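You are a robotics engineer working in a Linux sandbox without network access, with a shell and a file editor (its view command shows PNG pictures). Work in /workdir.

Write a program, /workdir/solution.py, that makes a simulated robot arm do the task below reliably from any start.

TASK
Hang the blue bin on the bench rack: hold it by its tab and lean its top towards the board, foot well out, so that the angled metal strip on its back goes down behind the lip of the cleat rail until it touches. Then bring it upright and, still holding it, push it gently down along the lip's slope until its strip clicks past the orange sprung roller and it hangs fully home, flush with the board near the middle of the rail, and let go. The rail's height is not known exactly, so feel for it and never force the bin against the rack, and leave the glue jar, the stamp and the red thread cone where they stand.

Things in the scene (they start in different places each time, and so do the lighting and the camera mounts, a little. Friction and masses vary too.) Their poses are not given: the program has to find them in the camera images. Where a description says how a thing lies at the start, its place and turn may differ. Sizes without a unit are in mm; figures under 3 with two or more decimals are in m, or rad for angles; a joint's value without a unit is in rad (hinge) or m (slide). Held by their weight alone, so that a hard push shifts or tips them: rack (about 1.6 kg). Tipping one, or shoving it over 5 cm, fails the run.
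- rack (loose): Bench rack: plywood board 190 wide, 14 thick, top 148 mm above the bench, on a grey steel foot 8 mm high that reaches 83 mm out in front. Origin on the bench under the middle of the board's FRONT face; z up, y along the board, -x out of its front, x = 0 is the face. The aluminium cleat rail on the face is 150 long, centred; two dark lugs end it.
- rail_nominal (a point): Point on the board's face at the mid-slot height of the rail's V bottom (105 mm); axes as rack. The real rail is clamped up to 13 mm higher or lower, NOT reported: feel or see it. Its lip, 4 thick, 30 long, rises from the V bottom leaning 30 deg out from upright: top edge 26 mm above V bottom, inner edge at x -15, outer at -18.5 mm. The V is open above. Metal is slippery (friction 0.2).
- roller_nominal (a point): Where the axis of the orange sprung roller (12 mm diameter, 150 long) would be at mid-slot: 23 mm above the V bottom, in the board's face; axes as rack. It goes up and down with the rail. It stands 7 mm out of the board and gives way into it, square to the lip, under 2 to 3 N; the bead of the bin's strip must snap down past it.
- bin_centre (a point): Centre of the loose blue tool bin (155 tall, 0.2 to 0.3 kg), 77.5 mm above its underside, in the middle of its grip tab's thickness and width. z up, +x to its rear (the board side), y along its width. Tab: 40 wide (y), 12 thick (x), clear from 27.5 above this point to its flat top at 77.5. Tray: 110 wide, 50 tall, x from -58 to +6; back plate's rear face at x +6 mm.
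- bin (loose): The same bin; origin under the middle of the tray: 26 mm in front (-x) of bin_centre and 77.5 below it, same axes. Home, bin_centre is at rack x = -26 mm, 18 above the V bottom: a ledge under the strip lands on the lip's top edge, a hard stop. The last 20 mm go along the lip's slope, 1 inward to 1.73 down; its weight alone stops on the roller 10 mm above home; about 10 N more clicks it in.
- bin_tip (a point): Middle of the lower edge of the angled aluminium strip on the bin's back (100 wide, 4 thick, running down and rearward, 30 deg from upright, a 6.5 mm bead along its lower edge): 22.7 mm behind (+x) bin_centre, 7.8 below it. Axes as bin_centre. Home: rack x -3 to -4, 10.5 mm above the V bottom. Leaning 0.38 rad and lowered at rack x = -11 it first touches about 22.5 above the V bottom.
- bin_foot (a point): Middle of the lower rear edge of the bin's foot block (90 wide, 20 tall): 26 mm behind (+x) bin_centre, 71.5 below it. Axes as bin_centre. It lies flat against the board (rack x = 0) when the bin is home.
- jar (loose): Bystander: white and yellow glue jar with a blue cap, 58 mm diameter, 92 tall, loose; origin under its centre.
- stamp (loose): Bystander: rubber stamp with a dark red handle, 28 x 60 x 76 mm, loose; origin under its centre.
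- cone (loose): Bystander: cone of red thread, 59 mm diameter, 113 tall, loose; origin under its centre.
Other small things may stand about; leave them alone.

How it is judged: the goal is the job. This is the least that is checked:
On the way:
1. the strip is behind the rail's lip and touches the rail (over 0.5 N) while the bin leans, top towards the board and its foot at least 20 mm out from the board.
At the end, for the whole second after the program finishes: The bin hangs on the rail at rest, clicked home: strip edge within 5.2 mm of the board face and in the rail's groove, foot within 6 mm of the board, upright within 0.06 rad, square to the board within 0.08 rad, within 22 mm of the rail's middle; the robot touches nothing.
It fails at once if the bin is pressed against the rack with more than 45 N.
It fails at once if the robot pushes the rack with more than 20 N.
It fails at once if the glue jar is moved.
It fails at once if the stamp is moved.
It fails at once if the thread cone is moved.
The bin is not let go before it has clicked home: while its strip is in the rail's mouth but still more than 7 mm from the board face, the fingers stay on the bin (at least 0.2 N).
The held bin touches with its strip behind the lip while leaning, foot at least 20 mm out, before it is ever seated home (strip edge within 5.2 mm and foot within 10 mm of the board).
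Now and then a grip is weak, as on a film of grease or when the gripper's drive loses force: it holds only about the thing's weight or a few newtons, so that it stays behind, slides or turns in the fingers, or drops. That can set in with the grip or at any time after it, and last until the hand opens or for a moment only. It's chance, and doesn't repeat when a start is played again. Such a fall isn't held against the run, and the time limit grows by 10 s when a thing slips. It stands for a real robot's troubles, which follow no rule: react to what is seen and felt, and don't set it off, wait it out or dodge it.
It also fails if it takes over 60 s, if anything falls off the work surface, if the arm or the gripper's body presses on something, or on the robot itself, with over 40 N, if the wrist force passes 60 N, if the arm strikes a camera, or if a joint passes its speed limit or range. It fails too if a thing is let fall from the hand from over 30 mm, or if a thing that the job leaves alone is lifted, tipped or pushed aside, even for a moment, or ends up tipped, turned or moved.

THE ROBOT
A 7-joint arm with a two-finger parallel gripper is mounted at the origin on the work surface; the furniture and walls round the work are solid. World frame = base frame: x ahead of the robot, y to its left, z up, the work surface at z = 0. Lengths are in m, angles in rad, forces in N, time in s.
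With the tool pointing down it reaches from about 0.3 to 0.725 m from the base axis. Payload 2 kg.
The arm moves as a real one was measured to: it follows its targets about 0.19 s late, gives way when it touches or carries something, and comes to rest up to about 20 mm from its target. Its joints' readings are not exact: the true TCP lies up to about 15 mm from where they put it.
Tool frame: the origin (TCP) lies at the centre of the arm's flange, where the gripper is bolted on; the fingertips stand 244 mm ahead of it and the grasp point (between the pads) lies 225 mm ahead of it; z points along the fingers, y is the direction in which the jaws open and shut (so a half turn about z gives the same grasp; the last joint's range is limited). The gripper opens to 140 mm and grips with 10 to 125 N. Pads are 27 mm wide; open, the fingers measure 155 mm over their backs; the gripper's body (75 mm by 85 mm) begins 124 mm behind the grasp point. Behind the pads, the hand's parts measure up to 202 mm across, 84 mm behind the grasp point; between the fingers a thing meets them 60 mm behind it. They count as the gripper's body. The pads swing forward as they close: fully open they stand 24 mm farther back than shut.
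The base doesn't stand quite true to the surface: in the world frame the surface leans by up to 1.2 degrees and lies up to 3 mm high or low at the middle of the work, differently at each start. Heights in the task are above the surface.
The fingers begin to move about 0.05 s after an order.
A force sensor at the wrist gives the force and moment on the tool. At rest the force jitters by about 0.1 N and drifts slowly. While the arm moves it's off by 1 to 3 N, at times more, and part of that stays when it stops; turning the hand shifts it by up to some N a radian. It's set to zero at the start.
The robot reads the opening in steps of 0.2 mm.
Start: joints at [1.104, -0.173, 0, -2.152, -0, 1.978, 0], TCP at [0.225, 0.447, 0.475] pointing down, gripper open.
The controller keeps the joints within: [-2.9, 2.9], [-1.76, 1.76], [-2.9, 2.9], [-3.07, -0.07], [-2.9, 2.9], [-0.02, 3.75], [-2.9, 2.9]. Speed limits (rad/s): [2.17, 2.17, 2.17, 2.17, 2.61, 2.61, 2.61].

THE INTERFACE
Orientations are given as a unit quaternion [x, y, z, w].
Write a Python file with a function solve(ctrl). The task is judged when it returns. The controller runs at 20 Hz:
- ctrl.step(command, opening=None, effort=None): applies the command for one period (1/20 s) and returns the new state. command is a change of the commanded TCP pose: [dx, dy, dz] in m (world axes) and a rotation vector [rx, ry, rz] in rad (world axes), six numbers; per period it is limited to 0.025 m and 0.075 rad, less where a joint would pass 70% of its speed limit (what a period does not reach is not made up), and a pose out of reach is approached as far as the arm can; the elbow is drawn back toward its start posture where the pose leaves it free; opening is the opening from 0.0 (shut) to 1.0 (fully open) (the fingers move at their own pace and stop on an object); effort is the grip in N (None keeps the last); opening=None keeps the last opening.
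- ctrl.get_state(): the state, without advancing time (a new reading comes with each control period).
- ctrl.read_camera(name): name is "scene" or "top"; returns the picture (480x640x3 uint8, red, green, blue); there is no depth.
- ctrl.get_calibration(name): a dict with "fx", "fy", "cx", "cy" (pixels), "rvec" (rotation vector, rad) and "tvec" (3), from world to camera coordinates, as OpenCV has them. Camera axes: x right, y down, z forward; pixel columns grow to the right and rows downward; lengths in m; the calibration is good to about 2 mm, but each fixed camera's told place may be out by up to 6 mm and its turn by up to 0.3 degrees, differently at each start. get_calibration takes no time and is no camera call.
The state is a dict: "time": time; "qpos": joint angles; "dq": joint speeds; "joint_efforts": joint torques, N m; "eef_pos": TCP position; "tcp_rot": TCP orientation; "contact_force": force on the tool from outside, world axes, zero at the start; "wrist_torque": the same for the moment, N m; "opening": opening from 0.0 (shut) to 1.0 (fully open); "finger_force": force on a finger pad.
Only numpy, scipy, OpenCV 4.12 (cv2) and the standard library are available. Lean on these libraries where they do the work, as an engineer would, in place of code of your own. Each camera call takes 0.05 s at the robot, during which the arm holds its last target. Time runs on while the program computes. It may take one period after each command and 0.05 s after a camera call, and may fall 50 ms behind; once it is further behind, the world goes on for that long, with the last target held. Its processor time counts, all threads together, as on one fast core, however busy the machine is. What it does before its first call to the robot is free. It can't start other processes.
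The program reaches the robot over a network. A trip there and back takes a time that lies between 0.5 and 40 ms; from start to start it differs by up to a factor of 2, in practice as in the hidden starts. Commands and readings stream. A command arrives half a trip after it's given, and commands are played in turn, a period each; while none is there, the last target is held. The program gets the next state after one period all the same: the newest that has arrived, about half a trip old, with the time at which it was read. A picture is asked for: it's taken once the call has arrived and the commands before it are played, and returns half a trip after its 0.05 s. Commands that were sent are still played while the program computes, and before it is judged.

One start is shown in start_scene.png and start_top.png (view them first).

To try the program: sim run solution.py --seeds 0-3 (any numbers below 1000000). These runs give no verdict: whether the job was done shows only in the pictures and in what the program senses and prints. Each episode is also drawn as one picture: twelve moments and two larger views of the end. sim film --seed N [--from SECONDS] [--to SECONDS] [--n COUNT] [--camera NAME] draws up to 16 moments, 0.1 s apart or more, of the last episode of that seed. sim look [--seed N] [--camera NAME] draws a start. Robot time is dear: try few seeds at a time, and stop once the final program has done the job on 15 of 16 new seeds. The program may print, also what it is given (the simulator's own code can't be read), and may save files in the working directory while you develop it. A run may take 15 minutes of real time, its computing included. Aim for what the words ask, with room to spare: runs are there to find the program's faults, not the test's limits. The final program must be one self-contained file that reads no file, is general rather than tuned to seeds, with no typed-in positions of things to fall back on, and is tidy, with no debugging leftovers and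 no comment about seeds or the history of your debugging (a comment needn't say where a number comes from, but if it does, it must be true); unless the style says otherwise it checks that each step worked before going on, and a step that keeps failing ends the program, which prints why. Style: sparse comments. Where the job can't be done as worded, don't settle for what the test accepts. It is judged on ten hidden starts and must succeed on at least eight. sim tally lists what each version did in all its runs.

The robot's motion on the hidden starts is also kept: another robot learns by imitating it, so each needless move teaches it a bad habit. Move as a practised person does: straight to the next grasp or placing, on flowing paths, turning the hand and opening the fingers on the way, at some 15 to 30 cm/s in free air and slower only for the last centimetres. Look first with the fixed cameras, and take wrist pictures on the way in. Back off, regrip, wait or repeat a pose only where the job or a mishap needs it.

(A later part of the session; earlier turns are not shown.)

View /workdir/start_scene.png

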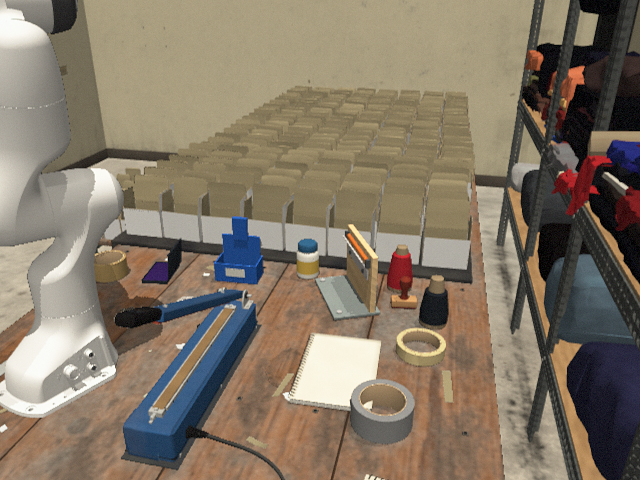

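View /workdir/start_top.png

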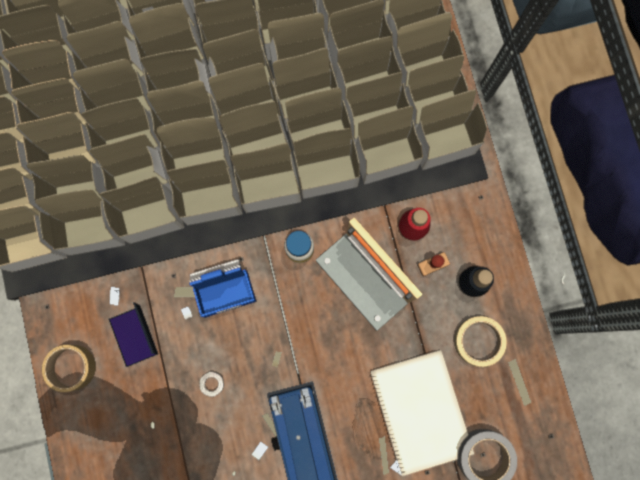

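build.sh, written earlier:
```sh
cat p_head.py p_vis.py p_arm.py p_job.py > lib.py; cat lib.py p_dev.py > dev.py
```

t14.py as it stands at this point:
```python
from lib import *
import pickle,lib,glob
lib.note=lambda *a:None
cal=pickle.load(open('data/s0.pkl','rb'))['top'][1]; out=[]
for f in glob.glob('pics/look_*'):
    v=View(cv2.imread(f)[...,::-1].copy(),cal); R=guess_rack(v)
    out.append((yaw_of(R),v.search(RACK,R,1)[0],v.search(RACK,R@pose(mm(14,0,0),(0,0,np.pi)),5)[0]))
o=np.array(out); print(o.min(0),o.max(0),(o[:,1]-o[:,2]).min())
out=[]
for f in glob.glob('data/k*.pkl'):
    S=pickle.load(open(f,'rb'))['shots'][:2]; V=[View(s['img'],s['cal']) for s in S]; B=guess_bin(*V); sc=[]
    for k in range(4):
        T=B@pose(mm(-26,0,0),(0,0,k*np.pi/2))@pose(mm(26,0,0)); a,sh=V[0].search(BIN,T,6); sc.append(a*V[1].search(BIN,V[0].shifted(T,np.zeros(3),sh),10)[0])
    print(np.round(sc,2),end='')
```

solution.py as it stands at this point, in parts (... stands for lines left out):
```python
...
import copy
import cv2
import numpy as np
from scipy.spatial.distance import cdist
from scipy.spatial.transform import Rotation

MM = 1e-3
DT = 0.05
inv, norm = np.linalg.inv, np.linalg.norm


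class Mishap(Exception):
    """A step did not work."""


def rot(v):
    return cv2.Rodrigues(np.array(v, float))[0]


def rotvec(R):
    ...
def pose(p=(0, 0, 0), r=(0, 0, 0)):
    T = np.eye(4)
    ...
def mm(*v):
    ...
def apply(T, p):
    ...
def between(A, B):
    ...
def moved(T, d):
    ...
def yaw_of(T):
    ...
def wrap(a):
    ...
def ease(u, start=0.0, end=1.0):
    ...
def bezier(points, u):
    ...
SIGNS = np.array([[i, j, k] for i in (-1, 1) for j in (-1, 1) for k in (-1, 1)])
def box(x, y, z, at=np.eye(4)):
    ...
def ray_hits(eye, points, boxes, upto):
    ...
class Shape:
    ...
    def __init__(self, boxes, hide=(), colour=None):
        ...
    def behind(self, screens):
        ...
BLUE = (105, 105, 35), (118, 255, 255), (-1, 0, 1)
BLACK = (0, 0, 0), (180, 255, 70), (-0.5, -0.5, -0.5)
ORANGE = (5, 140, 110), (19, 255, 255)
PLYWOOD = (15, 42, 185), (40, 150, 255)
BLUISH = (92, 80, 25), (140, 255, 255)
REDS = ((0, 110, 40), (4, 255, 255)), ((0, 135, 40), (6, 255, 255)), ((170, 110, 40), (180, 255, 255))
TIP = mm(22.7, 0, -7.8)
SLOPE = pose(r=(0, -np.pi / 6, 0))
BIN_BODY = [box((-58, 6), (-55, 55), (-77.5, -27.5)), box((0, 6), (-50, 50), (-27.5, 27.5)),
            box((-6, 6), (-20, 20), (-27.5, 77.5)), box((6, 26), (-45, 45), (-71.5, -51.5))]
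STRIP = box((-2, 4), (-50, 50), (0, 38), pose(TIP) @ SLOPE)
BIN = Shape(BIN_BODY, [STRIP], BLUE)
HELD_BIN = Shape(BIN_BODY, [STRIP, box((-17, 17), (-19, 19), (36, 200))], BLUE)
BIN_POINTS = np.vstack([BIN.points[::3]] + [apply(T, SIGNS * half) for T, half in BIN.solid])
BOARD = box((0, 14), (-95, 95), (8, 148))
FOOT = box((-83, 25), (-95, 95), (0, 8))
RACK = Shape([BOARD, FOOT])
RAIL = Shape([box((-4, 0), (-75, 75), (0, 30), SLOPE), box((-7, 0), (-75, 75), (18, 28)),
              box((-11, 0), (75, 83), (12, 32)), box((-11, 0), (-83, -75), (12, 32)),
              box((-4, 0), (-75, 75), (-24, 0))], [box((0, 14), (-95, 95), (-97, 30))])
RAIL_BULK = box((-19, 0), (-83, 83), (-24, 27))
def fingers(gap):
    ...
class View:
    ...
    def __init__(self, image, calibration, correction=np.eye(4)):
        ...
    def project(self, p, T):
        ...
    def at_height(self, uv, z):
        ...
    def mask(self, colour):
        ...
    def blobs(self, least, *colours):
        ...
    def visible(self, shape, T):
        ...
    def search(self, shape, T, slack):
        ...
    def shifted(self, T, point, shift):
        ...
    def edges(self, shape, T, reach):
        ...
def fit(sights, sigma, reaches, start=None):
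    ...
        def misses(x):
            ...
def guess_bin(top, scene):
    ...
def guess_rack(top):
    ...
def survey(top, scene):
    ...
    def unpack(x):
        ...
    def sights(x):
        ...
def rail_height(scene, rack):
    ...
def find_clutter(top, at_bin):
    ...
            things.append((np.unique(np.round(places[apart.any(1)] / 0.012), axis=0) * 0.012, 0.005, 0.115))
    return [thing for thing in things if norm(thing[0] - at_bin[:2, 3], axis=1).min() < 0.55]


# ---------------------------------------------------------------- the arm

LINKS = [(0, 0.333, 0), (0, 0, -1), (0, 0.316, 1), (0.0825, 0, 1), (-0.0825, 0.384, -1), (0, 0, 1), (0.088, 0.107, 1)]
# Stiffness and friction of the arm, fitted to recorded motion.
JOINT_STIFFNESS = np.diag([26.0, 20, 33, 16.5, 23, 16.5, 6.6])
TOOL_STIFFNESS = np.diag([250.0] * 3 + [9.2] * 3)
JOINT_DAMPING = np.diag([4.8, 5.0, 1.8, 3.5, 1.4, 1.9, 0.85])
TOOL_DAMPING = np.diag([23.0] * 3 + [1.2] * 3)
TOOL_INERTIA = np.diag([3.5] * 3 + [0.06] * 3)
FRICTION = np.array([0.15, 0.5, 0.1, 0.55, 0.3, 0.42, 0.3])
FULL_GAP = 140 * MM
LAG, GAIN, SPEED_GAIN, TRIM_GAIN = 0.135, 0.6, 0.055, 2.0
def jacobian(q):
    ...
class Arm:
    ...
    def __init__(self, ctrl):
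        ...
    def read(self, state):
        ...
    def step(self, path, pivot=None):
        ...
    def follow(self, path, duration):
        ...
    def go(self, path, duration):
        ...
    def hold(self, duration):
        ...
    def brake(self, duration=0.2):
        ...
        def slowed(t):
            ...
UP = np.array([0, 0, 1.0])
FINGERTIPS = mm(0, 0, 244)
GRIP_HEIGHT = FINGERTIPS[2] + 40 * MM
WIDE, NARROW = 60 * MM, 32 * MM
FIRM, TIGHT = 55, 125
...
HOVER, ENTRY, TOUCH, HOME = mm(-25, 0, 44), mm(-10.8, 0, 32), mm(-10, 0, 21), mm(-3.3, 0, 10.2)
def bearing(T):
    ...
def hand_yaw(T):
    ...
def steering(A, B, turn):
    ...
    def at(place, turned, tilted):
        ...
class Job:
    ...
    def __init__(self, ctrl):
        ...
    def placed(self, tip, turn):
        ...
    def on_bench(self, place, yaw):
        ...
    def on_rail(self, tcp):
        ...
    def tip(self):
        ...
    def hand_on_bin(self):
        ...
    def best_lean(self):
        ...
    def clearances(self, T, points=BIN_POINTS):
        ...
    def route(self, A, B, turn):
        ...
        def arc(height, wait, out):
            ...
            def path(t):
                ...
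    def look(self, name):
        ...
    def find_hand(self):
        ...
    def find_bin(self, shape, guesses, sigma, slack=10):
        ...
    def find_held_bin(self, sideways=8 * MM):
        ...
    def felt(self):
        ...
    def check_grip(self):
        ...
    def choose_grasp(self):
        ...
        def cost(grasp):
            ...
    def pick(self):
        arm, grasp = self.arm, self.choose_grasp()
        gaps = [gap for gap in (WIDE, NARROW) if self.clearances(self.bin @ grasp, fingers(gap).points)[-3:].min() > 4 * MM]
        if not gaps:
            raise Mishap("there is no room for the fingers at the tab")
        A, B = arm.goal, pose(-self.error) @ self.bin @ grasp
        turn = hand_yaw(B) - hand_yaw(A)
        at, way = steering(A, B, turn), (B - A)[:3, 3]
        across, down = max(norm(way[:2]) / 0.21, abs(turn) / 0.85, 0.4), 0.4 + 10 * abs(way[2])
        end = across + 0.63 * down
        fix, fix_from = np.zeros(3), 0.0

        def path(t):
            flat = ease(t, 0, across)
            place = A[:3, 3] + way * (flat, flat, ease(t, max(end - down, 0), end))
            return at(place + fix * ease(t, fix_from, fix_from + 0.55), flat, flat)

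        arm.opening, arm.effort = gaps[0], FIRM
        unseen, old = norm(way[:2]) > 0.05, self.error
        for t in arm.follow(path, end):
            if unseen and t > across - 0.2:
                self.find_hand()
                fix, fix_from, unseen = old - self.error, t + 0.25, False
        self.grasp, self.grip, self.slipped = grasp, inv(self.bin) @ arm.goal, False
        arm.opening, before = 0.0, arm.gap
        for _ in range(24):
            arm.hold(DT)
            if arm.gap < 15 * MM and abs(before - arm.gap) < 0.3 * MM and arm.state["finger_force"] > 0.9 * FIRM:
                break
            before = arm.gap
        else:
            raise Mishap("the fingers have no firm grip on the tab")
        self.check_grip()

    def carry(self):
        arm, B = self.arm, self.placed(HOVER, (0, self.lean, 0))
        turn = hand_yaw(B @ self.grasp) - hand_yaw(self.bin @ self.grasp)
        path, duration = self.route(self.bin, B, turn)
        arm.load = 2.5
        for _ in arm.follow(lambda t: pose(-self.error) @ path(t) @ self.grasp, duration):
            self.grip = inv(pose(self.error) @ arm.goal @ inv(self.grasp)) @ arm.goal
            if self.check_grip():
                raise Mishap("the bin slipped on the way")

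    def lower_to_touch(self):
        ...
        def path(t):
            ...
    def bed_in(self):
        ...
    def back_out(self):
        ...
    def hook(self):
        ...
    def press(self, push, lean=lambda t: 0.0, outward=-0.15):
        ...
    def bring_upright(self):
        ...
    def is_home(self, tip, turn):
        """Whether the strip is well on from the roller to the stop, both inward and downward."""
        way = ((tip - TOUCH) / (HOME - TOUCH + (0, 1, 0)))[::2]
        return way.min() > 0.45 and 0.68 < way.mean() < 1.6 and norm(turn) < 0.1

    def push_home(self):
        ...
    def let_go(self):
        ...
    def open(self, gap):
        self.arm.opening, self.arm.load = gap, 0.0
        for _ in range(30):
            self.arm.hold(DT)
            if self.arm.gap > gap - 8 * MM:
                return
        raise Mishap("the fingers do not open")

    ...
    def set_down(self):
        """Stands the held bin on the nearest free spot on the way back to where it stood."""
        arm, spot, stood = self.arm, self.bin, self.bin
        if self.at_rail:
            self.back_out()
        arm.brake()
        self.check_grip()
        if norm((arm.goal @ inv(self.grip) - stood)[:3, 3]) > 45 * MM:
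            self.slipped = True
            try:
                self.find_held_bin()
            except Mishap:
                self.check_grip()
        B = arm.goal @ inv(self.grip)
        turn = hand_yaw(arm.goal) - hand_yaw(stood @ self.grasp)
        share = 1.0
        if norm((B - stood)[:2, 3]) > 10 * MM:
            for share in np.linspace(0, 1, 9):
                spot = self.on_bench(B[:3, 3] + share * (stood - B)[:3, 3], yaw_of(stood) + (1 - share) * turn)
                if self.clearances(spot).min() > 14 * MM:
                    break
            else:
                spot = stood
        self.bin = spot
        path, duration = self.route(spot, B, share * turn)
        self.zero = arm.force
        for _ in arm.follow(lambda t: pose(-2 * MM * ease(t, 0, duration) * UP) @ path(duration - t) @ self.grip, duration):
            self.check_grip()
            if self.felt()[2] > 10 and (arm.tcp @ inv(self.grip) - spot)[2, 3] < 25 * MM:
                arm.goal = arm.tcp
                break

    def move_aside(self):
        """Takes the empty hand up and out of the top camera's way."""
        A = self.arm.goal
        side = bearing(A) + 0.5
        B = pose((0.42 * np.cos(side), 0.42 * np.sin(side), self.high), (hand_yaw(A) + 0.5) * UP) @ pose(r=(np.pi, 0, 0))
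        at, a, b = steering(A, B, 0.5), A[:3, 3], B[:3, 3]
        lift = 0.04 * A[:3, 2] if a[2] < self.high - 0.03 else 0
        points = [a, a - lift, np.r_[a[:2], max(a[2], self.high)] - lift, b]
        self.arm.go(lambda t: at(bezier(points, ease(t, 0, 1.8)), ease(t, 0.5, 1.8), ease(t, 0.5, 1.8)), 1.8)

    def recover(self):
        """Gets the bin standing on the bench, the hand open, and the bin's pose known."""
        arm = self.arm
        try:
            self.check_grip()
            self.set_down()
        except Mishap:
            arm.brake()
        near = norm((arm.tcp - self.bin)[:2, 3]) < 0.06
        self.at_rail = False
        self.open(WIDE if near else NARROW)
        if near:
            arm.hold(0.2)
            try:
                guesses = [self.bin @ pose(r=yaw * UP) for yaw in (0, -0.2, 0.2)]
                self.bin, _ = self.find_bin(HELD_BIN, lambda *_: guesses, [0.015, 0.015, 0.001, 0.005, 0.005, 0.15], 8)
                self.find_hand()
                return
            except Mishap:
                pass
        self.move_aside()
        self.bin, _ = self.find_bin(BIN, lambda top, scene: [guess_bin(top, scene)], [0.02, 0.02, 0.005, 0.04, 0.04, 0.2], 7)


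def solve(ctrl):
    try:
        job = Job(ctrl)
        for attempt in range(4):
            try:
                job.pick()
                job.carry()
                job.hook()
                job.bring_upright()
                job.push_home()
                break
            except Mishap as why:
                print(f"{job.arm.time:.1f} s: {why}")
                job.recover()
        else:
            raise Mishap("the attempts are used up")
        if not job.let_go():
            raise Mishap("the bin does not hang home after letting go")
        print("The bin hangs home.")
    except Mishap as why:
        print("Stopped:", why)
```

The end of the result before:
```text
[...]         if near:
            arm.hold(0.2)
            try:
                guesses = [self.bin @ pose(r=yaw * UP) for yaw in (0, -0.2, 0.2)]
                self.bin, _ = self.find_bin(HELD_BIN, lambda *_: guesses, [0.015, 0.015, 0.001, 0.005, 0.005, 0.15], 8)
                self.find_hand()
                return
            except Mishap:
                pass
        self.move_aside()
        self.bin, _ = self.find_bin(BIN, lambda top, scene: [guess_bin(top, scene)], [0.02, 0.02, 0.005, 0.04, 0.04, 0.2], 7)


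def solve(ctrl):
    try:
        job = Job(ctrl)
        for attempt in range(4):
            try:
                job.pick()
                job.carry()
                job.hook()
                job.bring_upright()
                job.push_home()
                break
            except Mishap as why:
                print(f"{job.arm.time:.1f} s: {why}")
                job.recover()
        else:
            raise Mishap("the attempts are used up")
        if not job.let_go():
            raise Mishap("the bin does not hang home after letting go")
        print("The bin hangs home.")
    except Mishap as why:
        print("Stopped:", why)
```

```bash
cd /workdir; python3 - <<'E'
s=open('p_head.py').read()
s=s.replace('''class Mishap(Exception):
    """A step did not work."""''','''class Stuck(Exception):
    """The job cannot go on."""


class Mishap(Stuck):
    """A step did not work, but may after a fresh grip."""''')
open('p_head.py','w').write(s)
s=open('p_arm.py').read()
s=s.replace("# Stiffness and friction of the arm, fitted to recorded motion.","# A rough model of how the arm gives way.")
open('p_arm.py','w').write(s)
s=open('p_job.py').read()
s=s.replace('''        gaps = [gap for gap in (WIDE, NARROW) if self.clearances(self.bin @ grasp, fingers(gap).points)[-3:].min() > 4 * MM]
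        if not gaps:
            raise Mishap(''','''        gaps = [gap for gap in (WIDE, NARROW)
                if self.clearances(self.bin @ grasp, fingers(gap).points)[-len(self.rack_parts):].min() > 4 * MM]
        if not gaps:
            raise Stuck(''')
s=s.replace("for _ in range(24):","for _ in range(16):")
s=s.replace('''        for _ in arm.follow(lambda t: pose(-2 * MM * ease(t, 0, duration) * UP) @ path(duration - t) @ self.grip, duration):
''','''
        def landing(t):
            return pose(-2 * MM * ease(t, 0, duration) * UP) @ path(duration - t) @ self.grip

        for _ in arm.follow(landing, duration):
''')
s=s.replace('''        side = bearing(A) + 0.5
        B = pose((0.42 * np.cos(side), 0.42 * np.sin(side), self.high), (hand_yaw(A) + 0.5) * UP) @ pose(r=(np.pi, 0, 0))
''','''        place = rot((bearing(A) + 0.5) * UP) @ (0.42, 0, self.high)
        B = pose(place, (hand_yaw(A) + 0.5) * UP) @ pose(r=(np.pi, 0, 0))
''')
s=s.replace('''        self.bin, _ = self.find_bin(BIN, lambda top, scene: [guess_bin(top, scene)], [0.02, 0.02, 0.005, 0.04, 0.04, 0.2], 7)''','''        sigma = [0.02, 0.02, 0.005, 0.04, 0.04, 0.2]
        self.bin, _ = self.find_bin(BIN, lambda top, scene: [guess_bin(top, scene)], sigma, 7)''')
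s=s.replace("for attempt in range(4):","for _ in range(4):").replace('raise Mishap("the attempts','raise Stuck("the attempts').replace('raise Mishap("the bin does not hang','raise Stuck("the bin does not hang').replace('    except Mishap as why:\n        print("Stopped','    except Stuck as why:\n        print("Stopped').replace('raise Mishap("the fingers do not open','raise Stuck("the fingers do not open')
s=s.replace("        way = ((tip - TOUCH) / (HOME - TOUCH + (0, 1, 0)))[::2]","        way = (tip - TOUCH)[::2] / (HOME - TOUCH)[::2]")
s=s.replace("            self.grip = inv(pose(self.error) @ arm.goal @ inv(self.grasp)) @ arm.goal","            self.grip = self.grasp @ inv(arm.goal) @ pose(-self.error) @ arm.goal")
open('p_job.py','w').write(s)
E
sh build.sh; wc -l solution.py; awk 'length>120{print FILENAME": "FNR}' solution.py; grep -n -i -e note -e seed -e pickle solution.py; sim run solution.py --seeds 1000-1007
```

```text
879 solution.py
seed 1000: ran (13.92 s, 0.17 s of it while the program computed)
  peaks (forces smoothed over 0.04 s; joint_speed as a share of its limit): {'wrist_N': 6.89, 'joint_speed': 0.64}
  printed:
    The bin hangs home.
seed 1001: ran (15.19 s, 0.13 s of it while the program computed)
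  peaks (forces smoothed over 0.04 s; joint_speed as a share of its limit): {'wrist_N': 8.33, 'joint_speed': 0.48}
  printed:
    The bin hangs home.
seed 1002: ran (14.63 s, 0.27 s of it while the program computed)
  peaks (forces smoothed over 0.04 s; joint_speed as a share of its limit): {'wrist_N': 7.83, 'joint_speed': 0.39}
  printed:
    The bin hangs home.
seed 1003: ran (13.65 s, 0.19 s of it while the program computed)
  peaks (forces smoothed over 0.04 s; joint_speed as a share of its limit): {'wrist_N': 7.43, 'joint_speed': 0.3}
  printed:
    The bin hangs home.
seed 1004: ran (14.98 s, 0.22 s of it while the program computed)
  peaks (forces smoothed over 0.04 s; joint_speed as a share of its limit): {'wrist_N': 7.24, 'joint_speed': 0.52}
  printed:
    The bin hangs home.
seed 1005: ran (14.22 s, 0.22 s of it while the program computed)
  peaks (forces smoothed over 0.04 s; joint_speed as a share of its limit): {'wrist_N': 7.68, 'joint_speed': 0.54}
  printed:
    The bin hangs home.
seed 1006: ran (14.54 s, 0.23 s of it while the program computed)
  peaks (forces smoothed over 0.04 s; joint_speed as a share of its limit): {'wrist_N': 7.25, 'joint_speed': 0.41}
  printed:
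    The bin hangs home.
seed 1007: ran (14.23 s, 0.17 s of it while the program computed)
  peaks (forces smoothed over 0.04 s; joint_speed as a share of its limit): {'wrist_N': 6.9, 'joint_speed': 0.32}
  printed:
    The bin hangs home.
seed 1000 drawn, picture: /workdir/pics/film_44_1000.png
seed 1001 drawn, picture: /workdir/pics/film_44_1001.png
seed 1002 drawn, picture: /workdir/pics/film_44_1002.png
seed 1003 drawn, picture: /workdir/pics/film_44_1003.png
seed 1004 drawn, picture: /workdir/pics/film_44_1004.png
seed 1005 drawn, picture: /workdir/pics/film_44_1005.png
seed 1006 drawn, picture: /workdir/pics/film_44_1006.png
seed 1007 drawn, picture: /workdir/pics/film_44_1007.png
8 run
```

```bash
cd /workdir; sim run solution.py --seeds 1008-1015 | grep -v drawn; rm pics/look_*; for s in $(seq 1000 1015); do sim look --seed $s >/dev/null; done; python3 - <<'E'
import cv2,glob,numpy as np
looks=sorted(glob.glob('pics/look_*'),key=lambda f:int(f[10:-4])); t=[]
for s,l in zip(range(1000,1016),looks):
    f=cv2.imread(glob.glob(f'pics/film_*_{s}.png')[0]); e=cv2.resize(f[675:1125,600:1200],(640,480),interpolation=cv2.INTER_CUBIC); a=cv2.imread(l)
    c=lambda i:cv2.resize(i[185:335,240:460],None,fx=1.8,fy=1.8,interpolation=cv2.INTER_CUBIC)
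    t.append(np.hstack([cv2.putText(c(e),str(s),(5,20),0,.6,(255,255,255)),np.clip(cv2.absdiff(c(cv2.GaussianBlur(a,(3,3),0)),c(cv2.GaussianBlur(e,(3,3),0))).astype(int)*3,0,255).astype(np.uint8)]))
cv2.imwrite('z1.png',np.vstack([np.hstack(t[k:k+2]) for k in range(0,8,2)])); cv2.imwrite('z2.png',np.vstack([np.hstack(t[k:k+2]) for k in range(8,16,2)]))
E
```

View /workdir/z1.png

View /workdir/z2.png

```text
seed 1008: ran (13.68 s, 0.17 s of it while the program computed)
  peaks (forces smoothed over 0.04 s; joint_speed as a share of its limit): {'wrist_N': 8.14, 'joint_speed': 0.51}
  printed:
    The bin hangs home.
seed 1009: ran (20.95 s, 0.28 s of it while the program computed)
  peaks (forces smoothed over 0.04 s; joint_speed as a share of its limit): {'wrist_N': 7.29, 'joint_speed': 0.49}
  printed:
    6.1 s: the bin slipped on the way
    The bin hangs home.
seed 1010: ran (13.53 s, 0.17 s of it while the program computed)
  peaks (forces smoothed over 0.04 s; joint_speed as a share of its limit): {'wrist_N': 5.29, 'joint_speed': 0.62}
  printed:
    The bin hangs home.
seed 1011: ran (13.6 s, 0.19 s of it while the program computed)
  peaks (forces smoothed over 0.04 s; joint_speed as a share of its limit): {'wrist_N': 6.91, 'joint_speed': 0.35}
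  printed:
    The bin hangs home.
seed 1012: ran (14.43 s, 0.23 s of it while the program computed)
  peaks (forces smoothed over 0.04 s; joint_speed as a share of its limit): {'wrist_N': 7.84, 'joint_speed': 0.43}
  printed:
    The bin hangs home.
seed 1013: ran (15.97 s, 0.2 s of it while the program computed)
  peaks (forces smoothed over 0.04 s; joint_speed as a share of its limit): {'wrist_N': 6.78, 'joint_speed': 0.5}
  printed:
    The bin hangs home.
seed 1014: ran (14.36 s, 0.2 s of it while the program computed)
  peaks (forces smoothed over 0.04 s; joint_speed as a share of its limit): {'wrist_N': 6.12, 'joint_speed': 0.59}
  printed:
    The bin hangs home.
seed 1015: ran (14.55 s, 0.19 s of it while the program computed)
  peaks (forces smoothed over 0.04 s; joint_speed as a share of its limit): {'wrist_N': 8.37, 'joint_speed': 0.45}
  printed:
    The bin hangs home.
8 run
```

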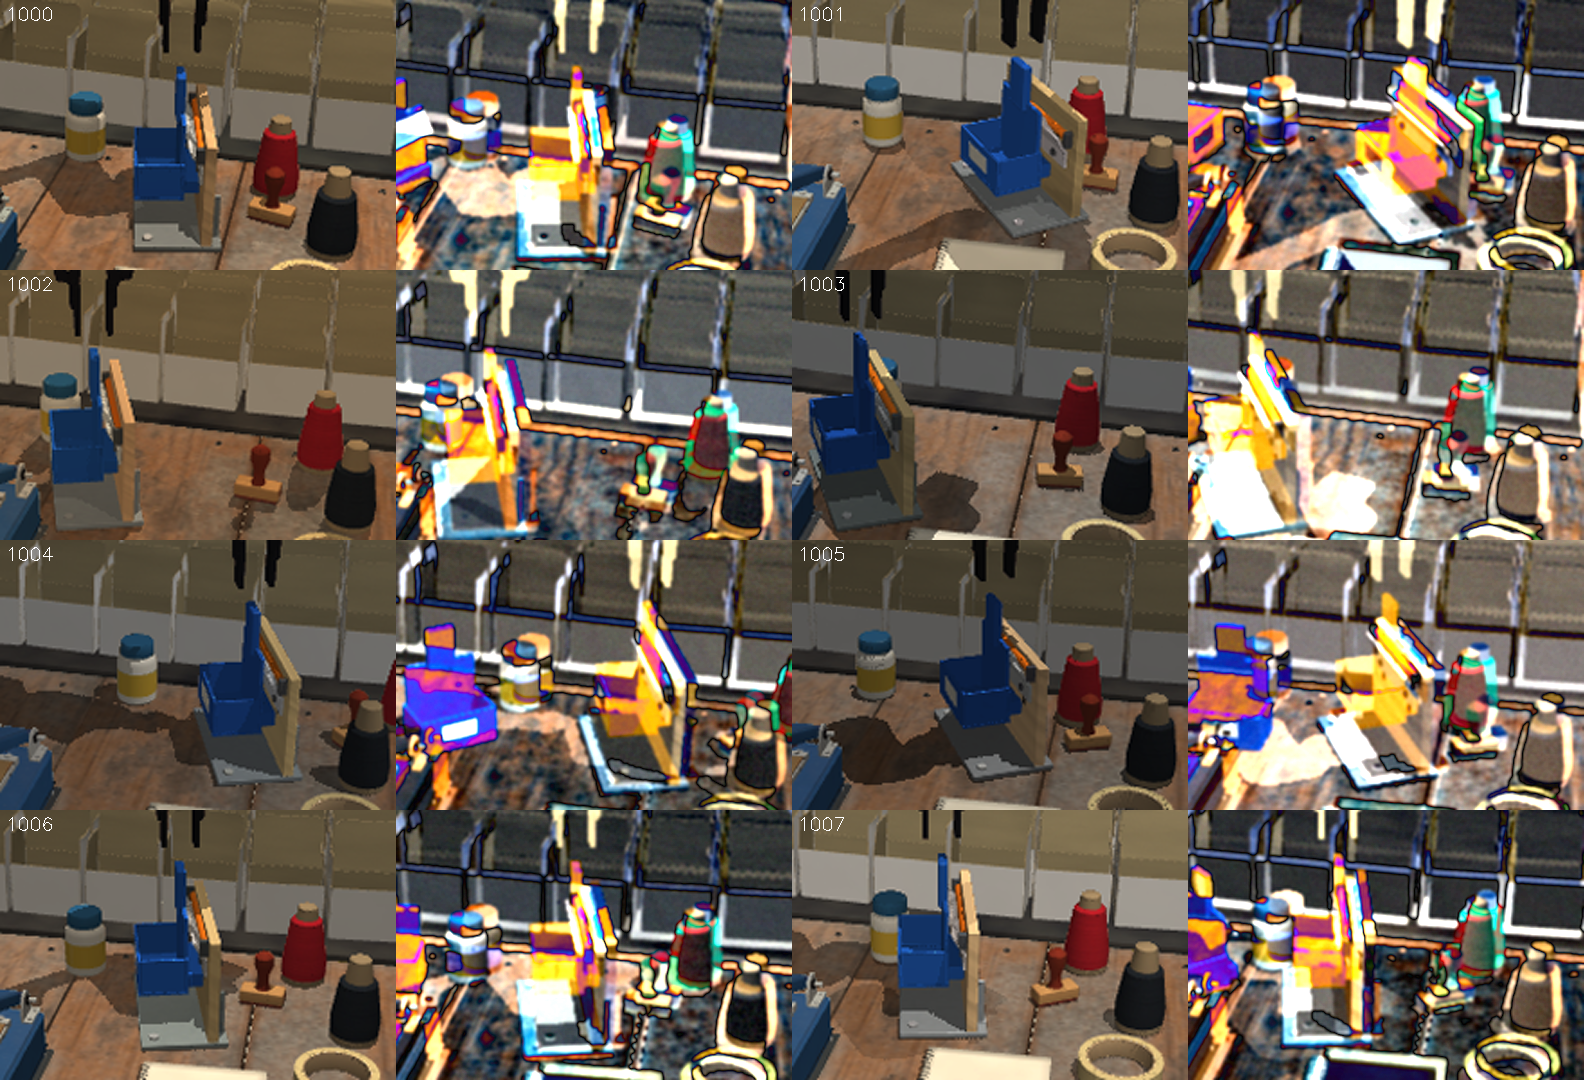

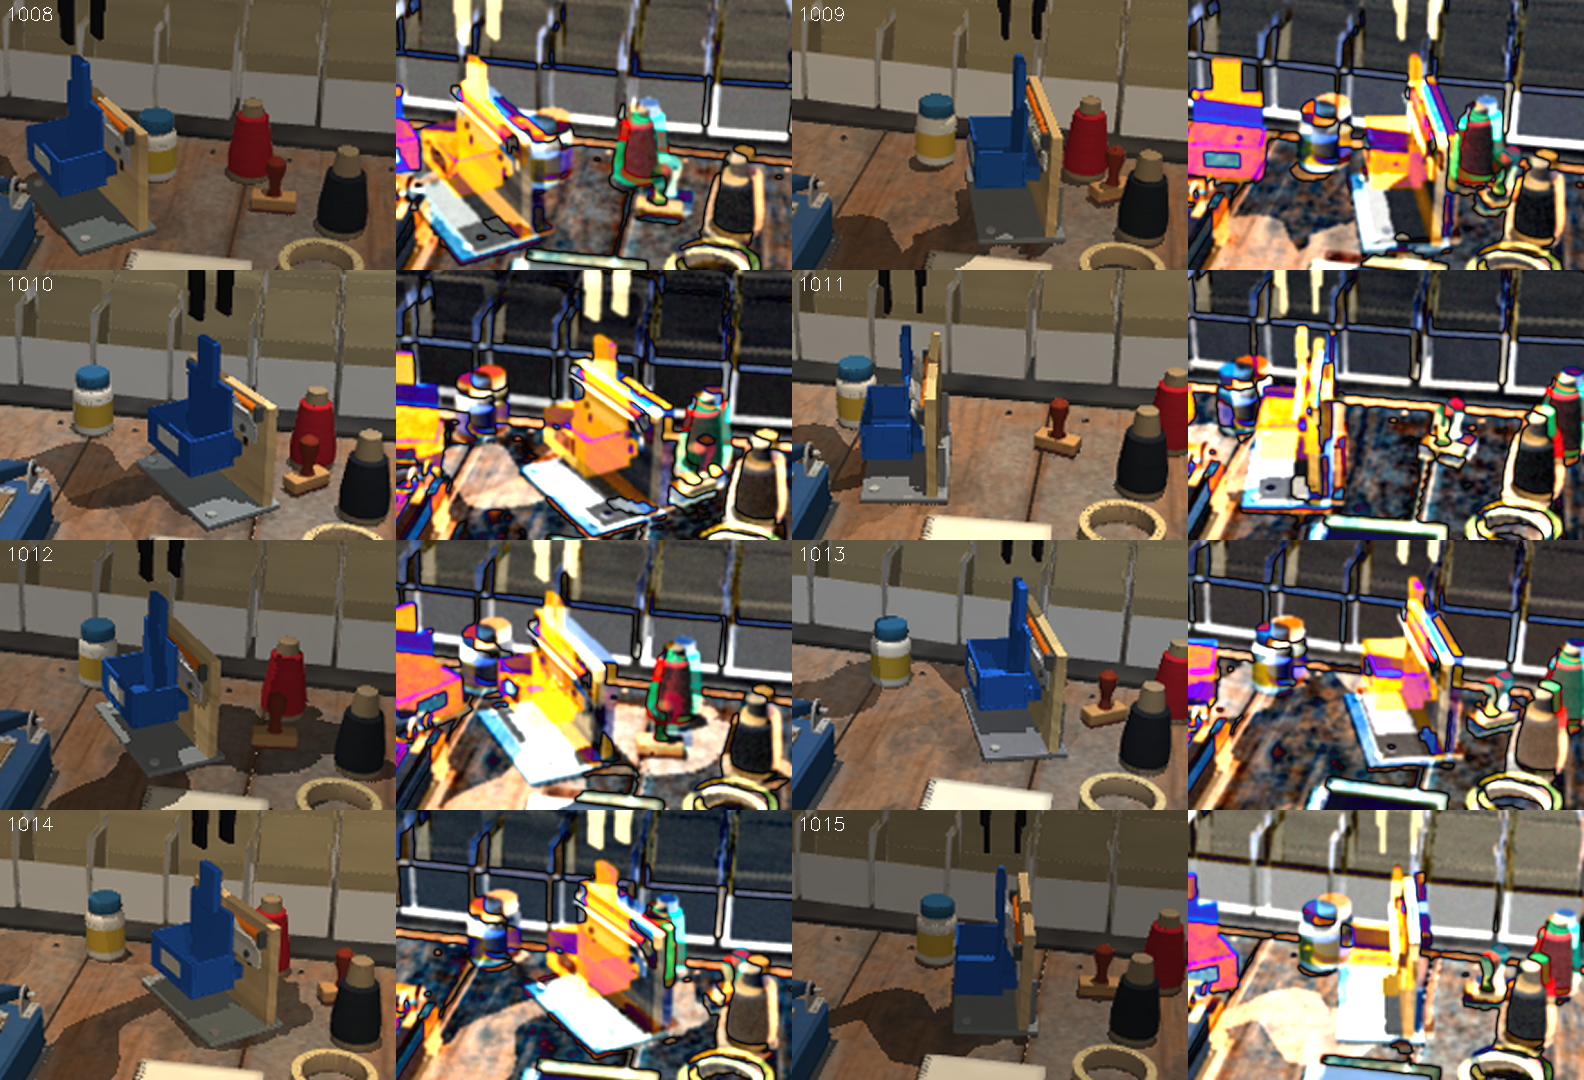

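```bash
cd /workdir; python3 - <<'E'
import cv2,glob,numpy as np
t=[]
for s in range(1000,1016):
    f=cv2.imread(glob.glob(f'pics/film_*_{s}.png')[0]); a=f[0:225,0:300]; e=f[450:675,900:1200]
    c=lambda i:cv2.resize(i[92:160,95:225],None,fx=3,fy=3,interpolation=cv2.INTER_CUBIC)
    t.append(cv2.putText(np.clip(cv2.absdiff(c(a),c(e)).astype(int)*3+c(a)*.3,0,255).astype(np.uint8),str(s),(5,20),0,.6,(255,255,255)))
cv2.imwrite('z1.png',np.vstack([np.hstack(t[k:k+4]) for k in range(0,16,4)]))
E
sim film --seed 1009 --from 5.6 --to 11.6 --n 16; sim tally
```

View /workdir/z1.png

```text
picture: /workdir/pics/part_1_1009.png
version 1, cap.py: 8 runs, on seeds 0-7; peak wrist force 0 N, highest fall 0 mm, largest shift of a thing to be left alone 0 mm
version 2, exp1.py: 3 runs, on seeds 0-2; peak wrist force 8 N, highest fall 0 mm, largest shift of a thing to be left alone 0 mm
version 3, dev.py: 3 runs, on seeds 0-2; peak wrist force 15 N, highest fall 7 mm, largest shift of a thing to be left alone 0 mm
version 4, dev.py: 4 runs, on seeds 2-5; peak wrist force 7 N, highest fall 0 mm, largest shift of a thing to be left alone 0 mm
version 5, dev.py: 6 runs, on seeds 6-11; peak wrist force 8 N, highest fall 0 mm, largest shift of a thing to be left alone 0 mm
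version 6, devf.py: 4 runs, on seeds 6-9; peak wrist force 25 N, highest fall 38 mm, largest shift of a thing to be left alone 0 mm
version 7, dev.py: 4 runs, on seeds 111,129,147,214; peak wrist force 8 N, highest fall 0 mm, largest shift of a thing to be left alone 0 mm
version 8, devf.py: 4 runs, on seeds 3-5,10; peak wrist force 7 N, highest fall 48 mm, largest shift of a thing to be left alone 0 mm
version 9, solution.py as it stands: 16 runs, on seeds 1000-1015; peak wrist force 8 N, highest fall 0 mm, largest shift of a thing to be left alone 0 mm
```

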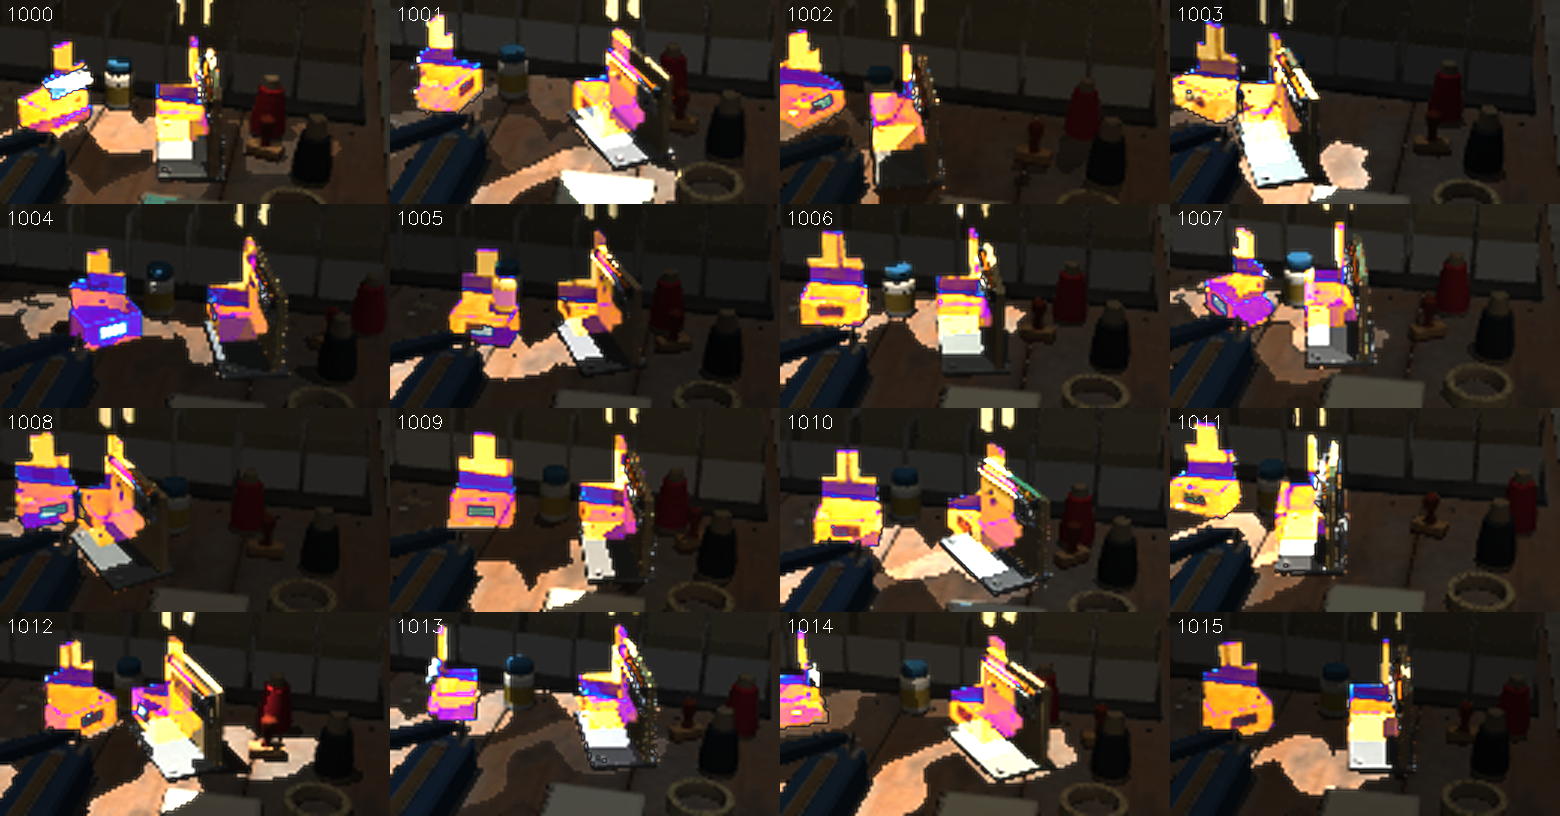

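View /workdir/pics/part_1_1009.png

```bash
cd /workdir; grep -n -E '^(import|from)|#|open\(' solution.py; python3 -c "import solution; print('ok')"
```

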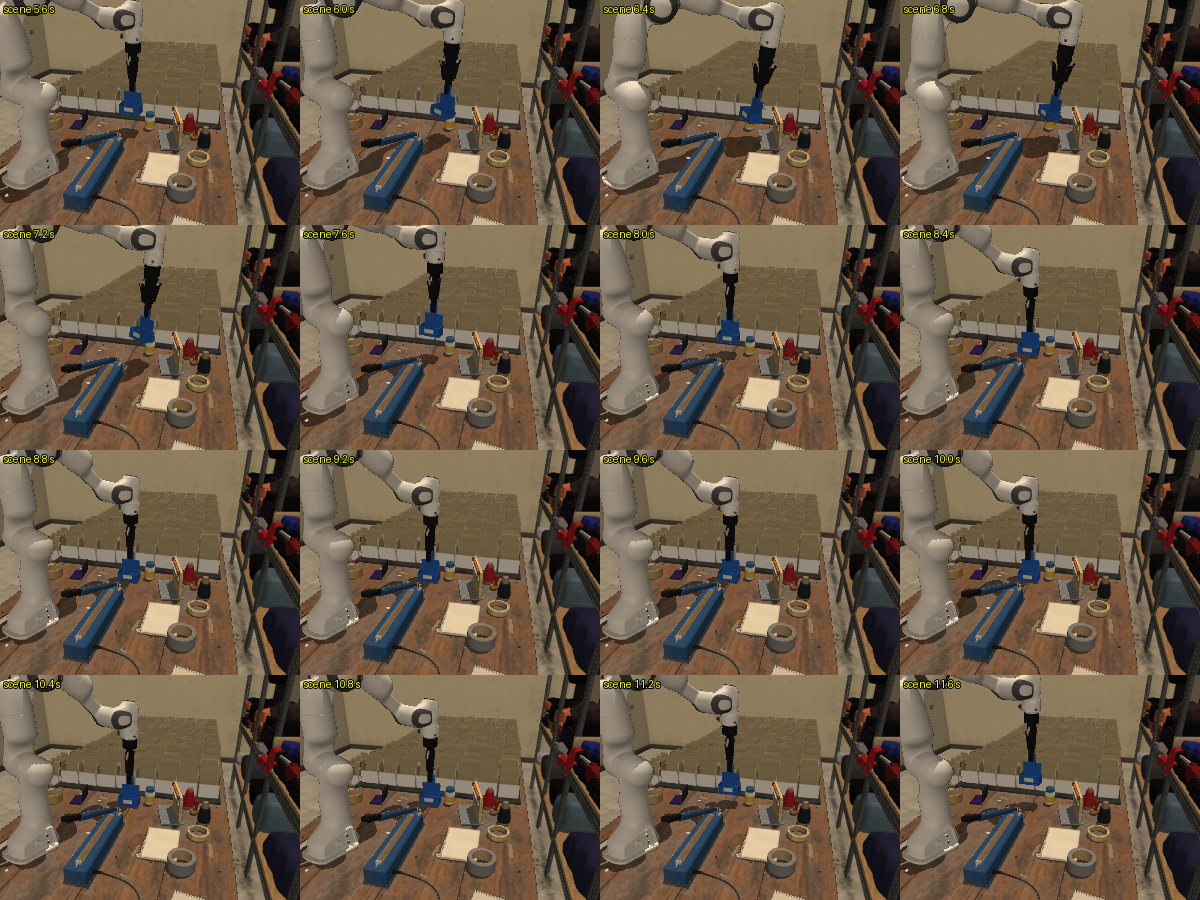

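```text
2:import copy
4:import cv2
5:import numpy as np
6:from scipy.spatial.distance import cdist
7:from scipy.spatial.transform import Rotation
75:# ---------------------------------------------------------------- shapes
119:# Colours: HSV range, and the RGB direction in which they stand out.
152:# ---------------------------------------------------------------- seeing
344:# ---------------------------------------------------------------- the arm
347:# A rough model of how the arm gives way.
395:        # In contact only the turn about the pivot is integrated, so that no force winds up.
434:# ---------------------------------------------------------------- the job
441:# Places of the strip's edge, from the V bottom in the rack's axes.
483:    # ---- geometry
553:    # ---- looking and feeling
611:    # ---- the steps
772:        self.open(NARROW)
778:    def open(self, gap):
786:    # ---- after a mishap
844:        self.open(WIDE if near else NARROW)
ok
```

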